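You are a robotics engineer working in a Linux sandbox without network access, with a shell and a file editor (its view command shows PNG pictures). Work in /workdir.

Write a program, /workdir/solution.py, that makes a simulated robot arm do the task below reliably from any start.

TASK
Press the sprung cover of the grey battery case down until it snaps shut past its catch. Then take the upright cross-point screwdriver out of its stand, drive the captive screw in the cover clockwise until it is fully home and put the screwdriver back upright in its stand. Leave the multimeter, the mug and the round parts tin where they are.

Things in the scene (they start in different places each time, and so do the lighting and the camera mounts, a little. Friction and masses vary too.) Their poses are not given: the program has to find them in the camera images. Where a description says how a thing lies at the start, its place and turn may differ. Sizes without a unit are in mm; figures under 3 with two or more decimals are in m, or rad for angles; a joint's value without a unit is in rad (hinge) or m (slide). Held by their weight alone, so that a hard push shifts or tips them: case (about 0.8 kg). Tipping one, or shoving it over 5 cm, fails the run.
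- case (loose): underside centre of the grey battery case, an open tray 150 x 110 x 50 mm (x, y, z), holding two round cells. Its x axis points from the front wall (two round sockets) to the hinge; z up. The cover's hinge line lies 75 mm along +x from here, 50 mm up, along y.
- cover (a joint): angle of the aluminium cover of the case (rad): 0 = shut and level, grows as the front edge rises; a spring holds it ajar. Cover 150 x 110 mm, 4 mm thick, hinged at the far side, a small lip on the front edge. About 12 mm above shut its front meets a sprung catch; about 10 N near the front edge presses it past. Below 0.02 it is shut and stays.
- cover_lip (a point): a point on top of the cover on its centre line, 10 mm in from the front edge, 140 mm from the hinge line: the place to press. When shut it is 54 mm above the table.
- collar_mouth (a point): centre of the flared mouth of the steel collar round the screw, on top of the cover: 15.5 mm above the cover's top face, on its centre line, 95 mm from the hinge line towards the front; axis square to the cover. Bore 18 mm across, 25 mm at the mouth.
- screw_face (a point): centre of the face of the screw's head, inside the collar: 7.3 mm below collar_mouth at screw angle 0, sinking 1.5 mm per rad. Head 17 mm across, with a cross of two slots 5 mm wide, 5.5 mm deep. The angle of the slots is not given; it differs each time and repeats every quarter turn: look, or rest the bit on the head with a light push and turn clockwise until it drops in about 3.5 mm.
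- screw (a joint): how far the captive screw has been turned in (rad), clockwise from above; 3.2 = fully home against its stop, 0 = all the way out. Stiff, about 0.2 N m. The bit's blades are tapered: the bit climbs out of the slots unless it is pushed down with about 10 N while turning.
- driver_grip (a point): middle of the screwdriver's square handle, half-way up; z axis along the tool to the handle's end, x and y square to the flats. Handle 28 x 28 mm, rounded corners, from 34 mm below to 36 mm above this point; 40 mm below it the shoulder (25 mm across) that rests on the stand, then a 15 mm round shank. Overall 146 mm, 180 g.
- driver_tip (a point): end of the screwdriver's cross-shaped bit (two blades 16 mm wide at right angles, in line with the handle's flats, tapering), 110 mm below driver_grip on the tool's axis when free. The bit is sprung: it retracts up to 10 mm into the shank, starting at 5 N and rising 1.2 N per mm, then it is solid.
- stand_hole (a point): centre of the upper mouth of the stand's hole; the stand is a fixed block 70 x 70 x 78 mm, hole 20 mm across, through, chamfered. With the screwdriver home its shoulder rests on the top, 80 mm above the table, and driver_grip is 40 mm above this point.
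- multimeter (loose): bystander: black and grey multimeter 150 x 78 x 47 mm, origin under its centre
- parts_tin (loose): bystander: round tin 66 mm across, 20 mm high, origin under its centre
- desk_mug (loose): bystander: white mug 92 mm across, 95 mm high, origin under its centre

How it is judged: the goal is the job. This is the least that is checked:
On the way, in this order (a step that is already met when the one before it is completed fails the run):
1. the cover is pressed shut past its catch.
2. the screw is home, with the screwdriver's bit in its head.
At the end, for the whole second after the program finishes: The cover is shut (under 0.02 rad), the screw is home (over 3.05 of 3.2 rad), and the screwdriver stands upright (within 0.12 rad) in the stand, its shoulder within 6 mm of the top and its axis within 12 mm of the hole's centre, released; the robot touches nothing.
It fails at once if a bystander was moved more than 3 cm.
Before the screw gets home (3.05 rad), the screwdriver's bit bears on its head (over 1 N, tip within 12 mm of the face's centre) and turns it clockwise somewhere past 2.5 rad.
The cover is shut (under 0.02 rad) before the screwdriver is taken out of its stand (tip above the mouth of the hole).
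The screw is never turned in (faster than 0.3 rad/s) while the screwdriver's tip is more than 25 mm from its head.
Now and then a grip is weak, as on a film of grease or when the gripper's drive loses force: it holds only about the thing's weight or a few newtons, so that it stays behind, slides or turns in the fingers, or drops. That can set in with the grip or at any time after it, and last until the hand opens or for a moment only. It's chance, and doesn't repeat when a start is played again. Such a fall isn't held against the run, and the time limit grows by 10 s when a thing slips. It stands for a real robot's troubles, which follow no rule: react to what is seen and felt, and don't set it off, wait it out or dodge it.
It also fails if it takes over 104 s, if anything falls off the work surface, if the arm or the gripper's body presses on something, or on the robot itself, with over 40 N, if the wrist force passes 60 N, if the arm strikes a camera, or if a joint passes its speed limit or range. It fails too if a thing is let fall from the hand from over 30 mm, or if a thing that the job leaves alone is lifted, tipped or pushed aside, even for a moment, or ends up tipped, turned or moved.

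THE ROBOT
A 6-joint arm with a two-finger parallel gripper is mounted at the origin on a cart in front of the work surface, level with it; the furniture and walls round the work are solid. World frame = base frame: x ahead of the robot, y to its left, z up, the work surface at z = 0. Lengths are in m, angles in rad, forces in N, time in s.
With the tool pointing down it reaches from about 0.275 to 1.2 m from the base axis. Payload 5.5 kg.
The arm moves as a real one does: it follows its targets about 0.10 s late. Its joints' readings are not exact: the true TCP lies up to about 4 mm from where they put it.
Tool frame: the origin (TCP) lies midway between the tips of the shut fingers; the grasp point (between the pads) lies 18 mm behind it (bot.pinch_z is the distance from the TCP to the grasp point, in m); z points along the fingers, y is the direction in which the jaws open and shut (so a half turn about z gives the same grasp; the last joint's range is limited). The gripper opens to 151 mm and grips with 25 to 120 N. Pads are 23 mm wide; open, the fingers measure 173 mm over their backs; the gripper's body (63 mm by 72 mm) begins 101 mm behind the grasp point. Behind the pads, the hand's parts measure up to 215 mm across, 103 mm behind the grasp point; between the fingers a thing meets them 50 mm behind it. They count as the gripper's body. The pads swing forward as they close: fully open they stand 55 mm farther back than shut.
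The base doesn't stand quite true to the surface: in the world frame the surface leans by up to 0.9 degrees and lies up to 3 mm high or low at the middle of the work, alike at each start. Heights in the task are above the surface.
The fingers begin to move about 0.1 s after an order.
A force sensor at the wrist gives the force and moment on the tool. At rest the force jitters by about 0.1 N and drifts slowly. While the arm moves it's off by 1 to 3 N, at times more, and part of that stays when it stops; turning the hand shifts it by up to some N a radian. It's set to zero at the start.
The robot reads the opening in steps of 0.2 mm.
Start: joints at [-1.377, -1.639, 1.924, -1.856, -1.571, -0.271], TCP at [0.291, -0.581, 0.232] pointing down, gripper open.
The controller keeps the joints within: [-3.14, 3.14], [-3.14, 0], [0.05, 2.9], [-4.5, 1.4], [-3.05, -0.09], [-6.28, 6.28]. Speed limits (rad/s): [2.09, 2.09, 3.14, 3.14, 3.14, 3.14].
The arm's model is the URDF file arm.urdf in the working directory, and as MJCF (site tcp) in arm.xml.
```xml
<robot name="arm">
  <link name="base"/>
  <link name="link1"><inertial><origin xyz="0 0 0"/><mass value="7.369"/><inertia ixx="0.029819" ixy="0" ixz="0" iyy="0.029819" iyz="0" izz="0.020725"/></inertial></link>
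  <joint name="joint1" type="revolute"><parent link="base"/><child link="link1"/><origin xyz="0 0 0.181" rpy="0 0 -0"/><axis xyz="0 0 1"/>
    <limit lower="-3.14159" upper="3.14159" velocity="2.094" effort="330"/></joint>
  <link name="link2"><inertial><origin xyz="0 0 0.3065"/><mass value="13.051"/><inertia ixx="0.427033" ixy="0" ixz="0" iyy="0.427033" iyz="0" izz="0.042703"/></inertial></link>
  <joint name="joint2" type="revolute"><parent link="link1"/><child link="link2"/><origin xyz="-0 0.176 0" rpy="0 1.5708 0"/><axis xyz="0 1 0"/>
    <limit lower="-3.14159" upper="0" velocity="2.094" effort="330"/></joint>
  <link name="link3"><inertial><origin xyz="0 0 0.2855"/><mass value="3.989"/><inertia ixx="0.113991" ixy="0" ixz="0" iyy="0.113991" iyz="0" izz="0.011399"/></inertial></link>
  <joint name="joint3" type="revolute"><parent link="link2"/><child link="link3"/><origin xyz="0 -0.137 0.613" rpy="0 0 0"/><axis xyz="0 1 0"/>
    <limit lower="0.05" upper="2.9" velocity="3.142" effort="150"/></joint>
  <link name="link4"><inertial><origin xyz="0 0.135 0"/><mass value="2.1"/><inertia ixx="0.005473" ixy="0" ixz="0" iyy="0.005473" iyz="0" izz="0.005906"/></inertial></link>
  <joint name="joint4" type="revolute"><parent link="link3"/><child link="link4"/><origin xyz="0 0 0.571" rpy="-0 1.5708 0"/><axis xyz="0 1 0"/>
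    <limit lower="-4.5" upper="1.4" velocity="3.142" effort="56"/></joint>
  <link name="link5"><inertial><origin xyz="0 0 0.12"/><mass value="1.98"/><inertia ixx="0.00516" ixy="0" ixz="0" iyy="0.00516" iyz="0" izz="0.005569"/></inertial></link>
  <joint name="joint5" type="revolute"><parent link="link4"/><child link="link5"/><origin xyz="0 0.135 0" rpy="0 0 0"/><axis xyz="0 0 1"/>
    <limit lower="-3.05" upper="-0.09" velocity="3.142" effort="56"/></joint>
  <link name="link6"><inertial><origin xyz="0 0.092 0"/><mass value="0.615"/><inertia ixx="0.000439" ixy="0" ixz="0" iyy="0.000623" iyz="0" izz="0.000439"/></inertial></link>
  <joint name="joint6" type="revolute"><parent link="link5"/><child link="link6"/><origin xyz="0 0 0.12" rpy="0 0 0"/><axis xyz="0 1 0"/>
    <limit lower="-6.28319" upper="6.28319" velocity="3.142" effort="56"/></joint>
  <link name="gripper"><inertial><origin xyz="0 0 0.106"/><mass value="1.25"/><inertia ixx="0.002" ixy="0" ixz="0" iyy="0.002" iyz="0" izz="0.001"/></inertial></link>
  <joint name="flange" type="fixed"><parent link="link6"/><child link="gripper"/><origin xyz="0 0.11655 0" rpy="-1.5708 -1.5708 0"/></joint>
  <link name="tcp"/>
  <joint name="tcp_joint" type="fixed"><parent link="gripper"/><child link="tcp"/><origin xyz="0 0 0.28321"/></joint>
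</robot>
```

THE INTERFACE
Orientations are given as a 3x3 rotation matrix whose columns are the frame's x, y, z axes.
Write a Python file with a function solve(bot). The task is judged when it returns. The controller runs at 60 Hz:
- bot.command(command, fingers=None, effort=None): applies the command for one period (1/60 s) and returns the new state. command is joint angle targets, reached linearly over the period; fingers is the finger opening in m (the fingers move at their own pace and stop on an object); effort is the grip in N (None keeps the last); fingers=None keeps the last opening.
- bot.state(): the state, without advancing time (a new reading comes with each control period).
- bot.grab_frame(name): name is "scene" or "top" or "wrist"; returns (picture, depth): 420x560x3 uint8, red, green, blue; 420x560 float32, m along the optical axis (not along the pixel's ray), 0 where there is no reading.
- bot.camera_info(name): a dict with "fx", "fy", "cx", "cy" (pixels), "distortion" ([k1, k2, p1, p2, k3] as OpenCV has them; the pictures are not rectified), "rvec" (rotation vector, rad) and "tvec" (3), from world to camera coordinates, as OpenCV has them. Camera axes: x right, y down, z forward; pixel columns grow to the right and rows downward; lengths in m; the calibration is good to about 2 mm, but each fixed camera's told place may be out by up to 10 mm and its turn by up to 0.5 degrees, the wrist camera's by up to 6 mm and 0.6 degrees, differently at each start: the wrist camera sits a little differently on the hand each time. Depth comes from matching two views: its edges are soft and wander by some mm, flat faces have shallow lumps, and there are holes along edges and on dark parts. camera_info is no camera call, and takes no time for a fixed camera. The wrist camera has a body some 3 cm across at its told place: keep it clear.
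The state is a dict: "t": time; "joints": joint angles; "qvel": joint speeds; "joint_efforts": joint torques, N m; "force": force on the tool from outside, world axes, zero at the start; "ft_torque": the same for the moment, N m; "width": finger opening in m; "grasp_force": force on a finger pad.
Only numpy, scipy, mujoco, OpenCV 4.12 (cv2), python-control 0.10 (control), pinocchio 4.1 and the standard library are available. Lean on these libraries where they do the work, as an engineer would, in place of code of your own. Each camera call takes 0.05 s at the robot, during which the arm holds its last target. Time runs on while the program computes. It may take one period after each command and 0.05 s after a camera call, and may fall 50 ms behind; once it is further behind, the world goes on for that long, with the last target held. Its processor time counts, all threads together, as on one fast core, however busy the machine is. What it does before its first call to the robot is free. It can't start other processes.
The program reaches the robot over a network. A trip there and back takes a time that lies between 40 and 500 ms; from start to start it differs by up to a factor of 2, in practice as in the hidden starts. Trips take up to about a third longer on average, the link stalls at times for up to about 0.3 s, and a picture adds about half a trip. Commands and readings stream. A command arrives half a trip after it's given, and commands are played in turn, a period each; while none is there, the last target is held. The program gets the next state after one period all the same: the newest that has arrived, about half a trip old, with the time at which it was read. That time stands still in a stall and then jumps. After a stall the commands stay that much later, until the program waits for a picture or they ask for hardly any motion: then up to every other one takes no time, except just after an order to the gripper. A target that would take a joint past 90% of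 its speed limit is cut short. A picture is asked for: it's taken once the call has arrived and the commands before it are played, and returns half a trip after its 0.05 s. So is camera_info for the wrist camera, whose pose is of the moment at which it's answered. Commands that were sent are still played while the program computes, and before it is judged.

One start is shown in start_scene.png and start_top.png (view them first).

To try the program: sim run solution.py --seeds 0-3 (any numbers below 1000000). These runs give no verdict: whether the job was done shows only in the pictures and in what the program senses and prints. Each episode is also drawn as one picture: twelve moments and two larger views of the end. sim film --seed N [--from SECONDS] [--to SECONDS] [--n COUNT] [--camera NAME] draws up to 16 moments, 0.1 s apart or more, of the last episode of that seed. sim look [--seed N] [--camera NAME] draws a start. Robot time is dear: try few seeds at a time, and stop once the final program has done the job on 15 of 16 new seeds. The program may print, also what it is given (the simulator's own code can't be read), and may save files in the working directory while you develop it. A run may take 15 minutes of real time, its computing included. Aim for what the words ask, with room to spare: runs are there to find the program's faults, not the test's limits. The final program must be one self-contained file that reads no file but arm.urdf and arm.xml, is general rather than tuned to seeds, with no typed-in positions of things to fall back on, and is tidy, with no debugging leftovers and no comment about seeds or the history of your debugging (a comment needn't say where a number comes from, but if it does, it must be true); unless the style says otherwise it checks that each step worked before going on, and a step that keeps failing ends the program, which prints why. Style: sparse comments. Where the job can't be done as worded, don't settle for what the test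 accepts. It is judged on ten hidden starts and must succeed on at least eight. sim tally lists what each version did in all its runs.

View /workdir/start_scene.png

View /workdir/start_top.png

```bash
cd /workdir; ls -la; cat arm.xml; sim --help; sim run --help; sim film --help; sim look --help; nproc; python3 -c "import sys; print(sys.version)"; pip list 2>/dev/null
```

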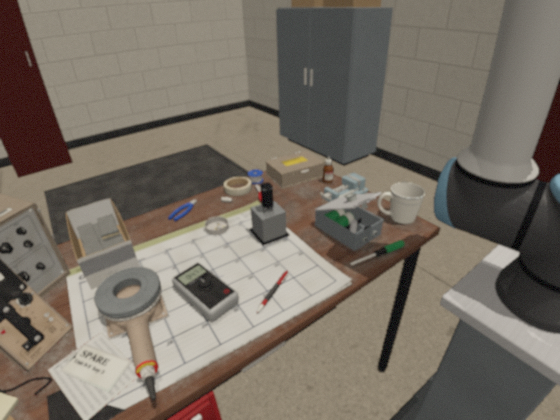

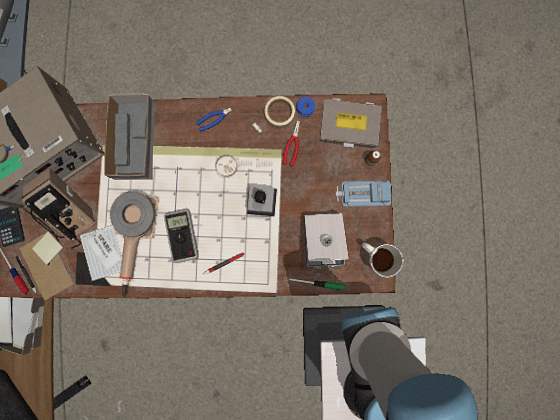

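```text
total 780
drwxr-xr-x  3 agent agent   4096 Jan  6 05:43 .
drwxr-xr-x 23 root  root    4096 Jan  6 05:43 ..
-rw-r--r--  1 agent agent   2863 Jan  1  1970 arm.urdf
-rw-r--r--  1 agent agent   1917 Jan  1  1970 arm.xml
drwxr-xr-x  2 agent agent   4096 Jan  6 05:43 pics
-rw-r--r--  1 agent agent 363225 Jan  1  1970 start_scene.png
-rw-r--r--  1 agent agent 409968 Jan  1  1970 start_top.png
<mujoco model="arm">
  <compiler angle="radian" eulerseq="XYZ"/>
  <worldbody>
    <body name="link1" pos="0 0 0.181" euler="0 0 -0">
      <joint name="joint1" axis="0 0 1" range="-3.14159 3.14159" armature="7.42"/>
      <inertial pos="0 0 0" mass="7.369" fullinertia="0.029819 0.029819 0.020725 0 0 0"/>
      <body name="link2" pos="-0 0.176 0" euler="0 1.5708 0">
        <joint name="joint2" axis="0 1 0" range="-3.14159 0" armature="7.43"/>
        <inertial pos="0 0 0.3065" mass="13.051" fullinertia="0.427033 0.427033 0.042703 0 0 0"/>
        <body name="link3" pos="0 -0.137 0.613" euler="0 0 0">
          <joint name="joint3" axis="0 1 0" range="0.05 2.9" armature="2.79"/>
          <inertial pos="0 0 0.2855" mass="3.989" fullinertia="0.113991 0.113991 0.011399 0 0 0"/>
          <body name="link4" pos="0 0 0.571" euler="-0 1.5708 0">
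            <joint name="joint4" axis="0 1 0" range="-4.5 1.4" armature="0.85"/>
            <inertial pos="0 0.135 0" mass="2.1" fullinertia="0.005473 0.005473 0.005906 0 0 0"/>
            <body name="link5" pos="0 0.135 0" euler="0 0 0">
              <joint name="joint5" axis="0 0 1" range="-3.05 -0.09" armature="0.842"/>
              <inertial pos="0 0 0.12" mass="1.98" fullinertia="0.00516 0.00516 0.005569 0 0 0"/>
              <body name="link6" pos="0 0 0.12" euler="0 0 0">
                <joint name="joint6" axis="0 1 0" range="-6.28319 6.28319" armature="0.833"/>
                <inertial pos="0 0.092 0" mass="0.615" fullinertia="0.000439 0.000623 0.000439 0 0 0"/>
                <body name="gripper" pos="0 0.11655 0" euler="-1.5708 -1.5708 0">
                  <inertial pos="0 0 0.106" mass="1.25" diaginertia="0.002 0.002 0.001"/>
                  <site name="tcp" pos="0 0 0.28321"/>
                </body>
              </body>
            </body>
          </body>
        </body>
      </body>
    </body>
  </worldbody>
</mujoco>usage: sim [-h] {run,look,film,tally} ...

positional arguments:
  {run,look,film,tally}

options:
  -h, --help            show this help message and exit
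usage: sim run [-h] [--seeds SEEDS] [--film] program

positional arguments:
  program

options:
  -h, --help     show this help message and exit
  --seeds SEEDS
  --film
usage: sim film [-h] [--seed SEED] [--from START] [--to STOP] [--n N]
                [--camera CAMERA]

options:
  -h, --help       show this help message and exit
  --seed SEED
  --from START
  --to STOP
  --n N
  --camera CAMERA
usage: sim look [-h] [--seed SEED] [--camera CAMERA]

options:
  -h, --help       show this help message and exit
  --seed SEED
  --camera CAMERA
4
3.13.15 (main, Aug  5 2026, 12:25:43) [GCC 15.3.0]
```

```bash
cd /workdir; for s in 0 1 2 3 4 5; do sim look --seed $s --camera top; done; sim look --seed 0 --camera wrist; sim look --seed 1; ls pics; sim tally
```

```text
picture: /workdir/pics/look_1.png
picture: /workdir/pics/look_2.png
picture: /workdir/pics/look_3.png
picture: /workdir/pics/look_4.png
picture: /workdir/pics/look_5.png
picture: /workdir/pics/look_6.png
picture: /workdir/pics/look_7.png
picture: /workdir/pics/look_8.png
look_1.png
look_2.png
look_3.png
look_4.png
look_5.png
look_6.png
look_7.png
look_8.png
no runs yet
```

```bash
cd /workdir; python3 -c "
import cv2,numpy as np
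I=[cv2.imread(f'pics/look_{i}.png') for i in range(1,9)]
print([i.shape for i in I])
I=[cv2.resize(i,(560,420)) for i in I]+[np.zeros((420,560,3),np.uint8)]
cv2.imwrite('m.png',np.vstack([np.hstack(I[k*3:k*3+3]) for k in range(3)]))"
```

View /workdir/m.png

```text
[(420, 560, 3), (420, 560, 3), (420, 560, 3), (420, 560, 3), (420, 560, 3), (420, 560, 3), (420, 560, 3), (420, 560, 3)]
```

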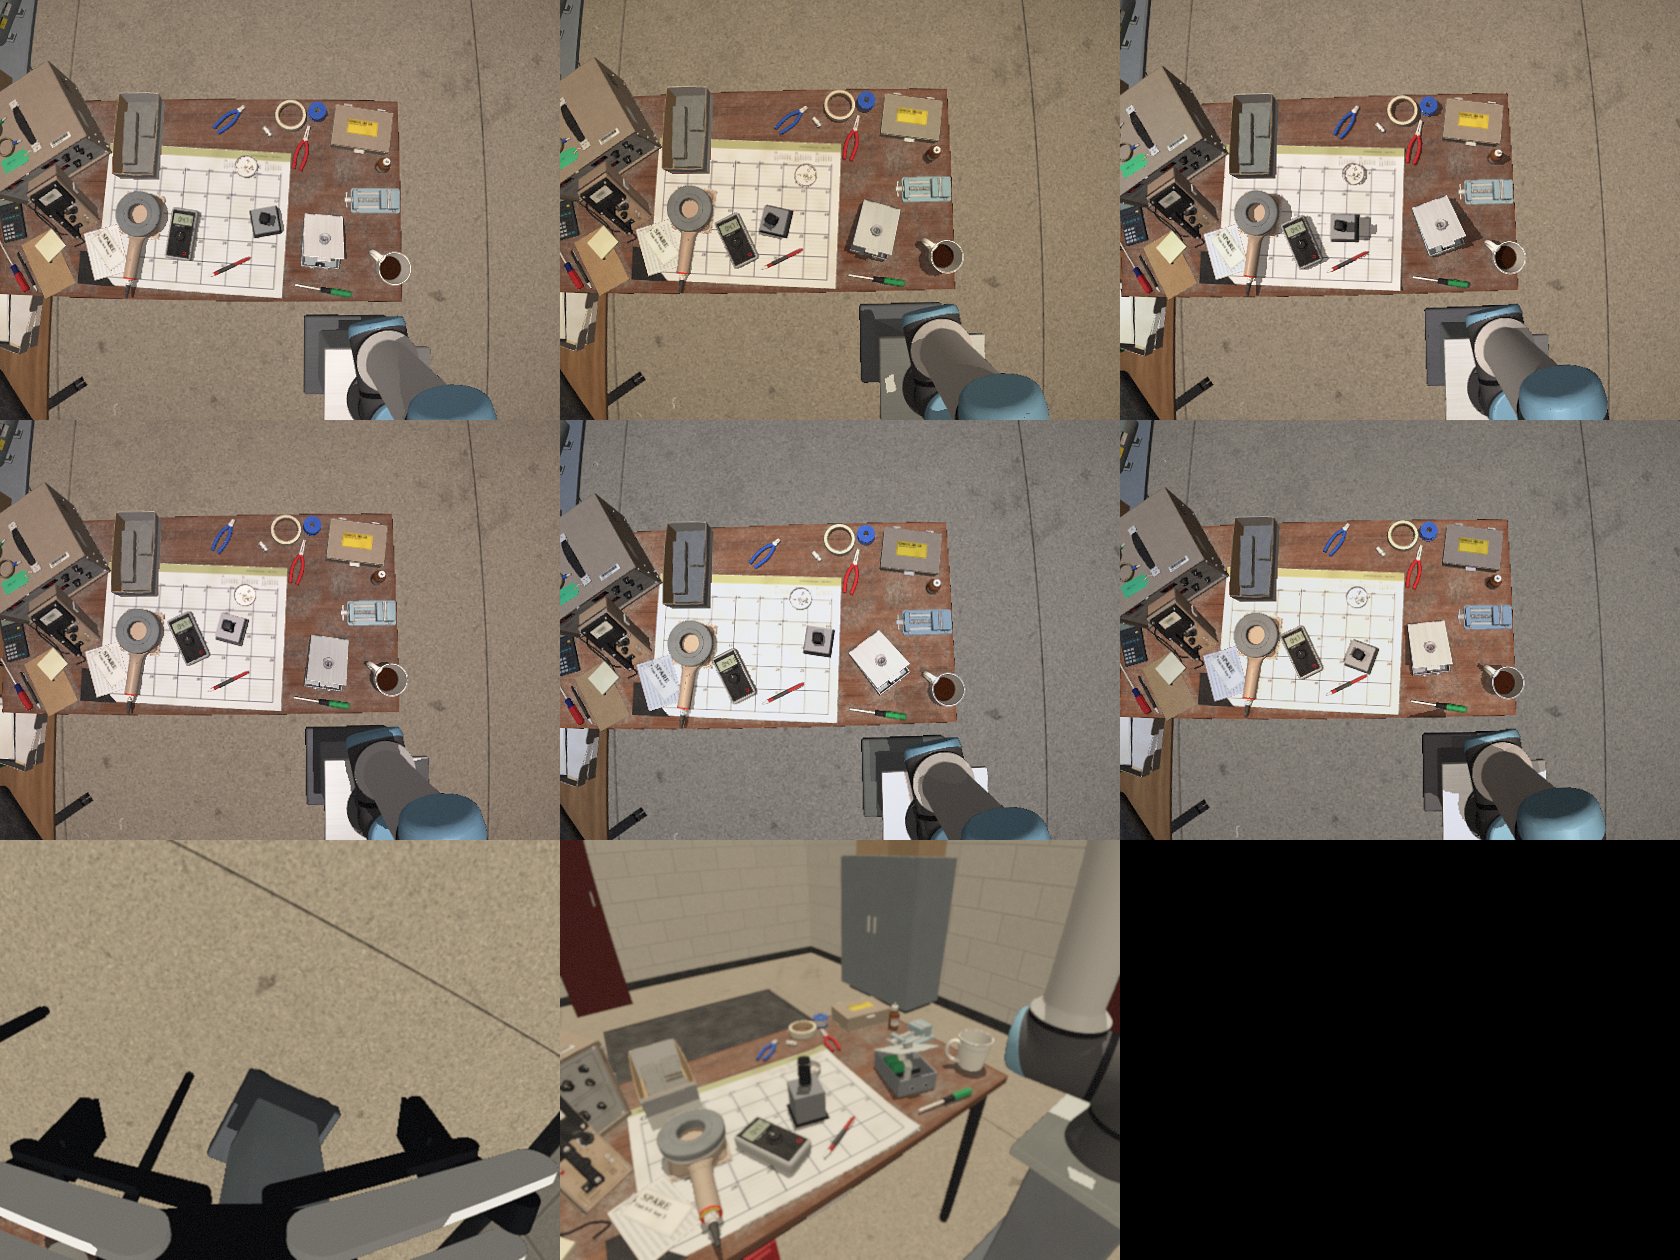

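```bash
cd /workdir; mkdir -p data; cat > probe0.py <<'E'
import numpy as np, pickle, time, os
def solve(bot):
    d={}
    print([a for a in dir(bot) if not a.startswith('_')], bot.pinch_z)
    s=bot.state(); print(s)
    for n in ("top","scene","wrist"):
        d[n]=(bot.grab_frame(n),bot.camera_info(n)); print(n,d[n][1],bot.state()['t'])
    d['s']=s
    k=len(os.listdir('data'))
    pickle.dump(d,open(f'data/p0_{k}.pkl','wb'))
    for i in range(10):
        s2=bot.command(s['joints']); print(round(s2['t'],3),end=' ')
E
sim run probe0.py --seeds 0-1; ls data
```

```text
seed 0: ran (2.68 s)
  peaks (forces smoothed over 0.04 s; joint_speed as a share of its limit): {'wrist_N': 0.06, 'joint_speed': 0.0}
  printed:
    ['PlanningError', 'camera_info', 'command', 'grab_frame', 'pinch_z', 'state'] 0.018
    {'t': 0.0, 'joints': array([-1.37701261, -1.63870684,  1.92422435, -1.85629535, -1.5708003 ,
           -0.27103259]), 'qvel': array([-0.00044605, -0.00024036, -0.0019376 ,  0.00082137, -0.00233031,
            0.00054122]), 'joint_efforts': array([ 5.45272440e-01, -4.13504588e+01, -4.69890470e+01, -4.52881458e+00,
           -1.64730039e-03,  2.19135945e-02]), 'force': array([0., 0., 0.]), 'ft_torque': array([-4.30621472e-05, -6.05898168e-04,  3.66514103e-04]), 'grasp_force': 0.0, 'width': 0.150728}
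    top {'fx': 475.8620599229347, 'fy': 475.8620599229347, 'cx': 274.7328534005074, 'cy': 209.80455281580862, 'distortion': array([-0.16301121,  0.        ,  0.        ,  0.        ,  0.        ]), 'rvec': array([ 2.17917053, -2.17839565,  0.11367721]), 'tvec': array([0.31007239, 0.56340684, 1.37139654])} 0.225
    scene {'fx': 329.0963676183076, 'fy': 329.0963676183076, 'cx': 282.59258953265527, 'cy': 206.81276400070792, 'distortion': array([-0.07567236,  0.        ,  0.        ,  0.        ,  0.        ]), 'rvec': array([ 1.02409194, -2.19284978,  1.21685275]), 'tvec': array([0.54558754, 0.19760962, 0.68691235])} 0.5667
    wrist {'fx': 380.90108428747914, 'fy': 380.90108428747914, 'cx': 277.89166593643176, 'cy': 207.88340461925864, 'distortion': array([-0.08149784,  0.        ,  0.        ,  0.        ,  0.        ]), 'rvec': array([-0.69383871,  2.92909554,  0.5416554 ]), 'tvec': array([-0.01560203,  0.53599008,  0.69223595])} 1.025
    1.05 1.067 1.083 1.092 1.108 1.133 1.15 1.158 1.167 1.183 
seed 1: ran (2.8 s)
  peaks (forces smoothed over 0.04 s; joint_speed as a share of its limit): {'wrist_N': 0.06, 'joint_speed': 0.0}
  printed:
    ['PlanningError', 'camera_info', 'command', 'grab_frame', 'pinch_z', 'state'] 0.018
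    {'t': 0.0, 'joints': array([-1.37699727, -1.63869279,  1.92420297, -1.85631061, -1.57079597,
           -0.27099204]), 'qvel': array([-8.81007248e-04,  6.62536594e-05, -1.84483399e-03,  1.05696895e-03,
           -1.11995844e-03,  1.09003168e-03]), 'joint_efforts': array([  0.55714325, -41.4222415 , -46.96195364,  -4.5206851 ,
             0.05884372,   0.05099384]), 'force': array([0., 0., 0.]), 'ft_torque': array([0.0070227 , 0.00468153, 0.00264623]), 'grasp_force': 0.0, 'width': 0.150728}
    top {'fx': 475.8620599229347, 'fy': 475.8620599229347, 'cx': 274.7328534005074, 'cy': 209.80455281580862, 'distortion': array([-0.16301121,  0.        ,  0.        ,  0.        ,  0.        ]), 'rvec': array([ 2.17174701, -2.21270859,  0.08988957]), 'tvec': array([0.30729442, 0.51857322, 1.37812321])} 0.2333
    scene {'fx': 329.0963676183076, 'fy': 329.0963676183076, 'cx': 282.59258953265527, 'cy': 206.81276400070792, 'distortion': array([-0.07567236,  0.        ,  0.        ,  0.        ,  0.        ]), 'rvec': array([ 1.08687909, -2.15525558,  1.21056651]), 'tvec': array([0.58574982, 0.22183139, 0.6652289 ])} 0.6083
    wrist {'fx': 380.90108428747914, 'fy': 380.90108428747914, 'cx': 277.89166593643176, 'cy': 207.88340461925864, 'distortion': array([-0.08149784,  0.        ,  0.        ,  0.        ,  0.        ]), 'rvec': array([-0.69383861,  2.92909545,  0.54165546]), 'tvec': array([-0.01560022,  0.53598984,  0.69223749])} 1.1417
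    1.15 1.167 1.183 1.192 1.208 1.225 1.258 1.275 1.292 1.308 
seed 0 drawn, picture: /workdir/pics/film_2_0.png
seed 1 drawn, picture: /workdir/pics/film_2_1.png
2 run
p0_0.pkl
p0_1.pkl
```

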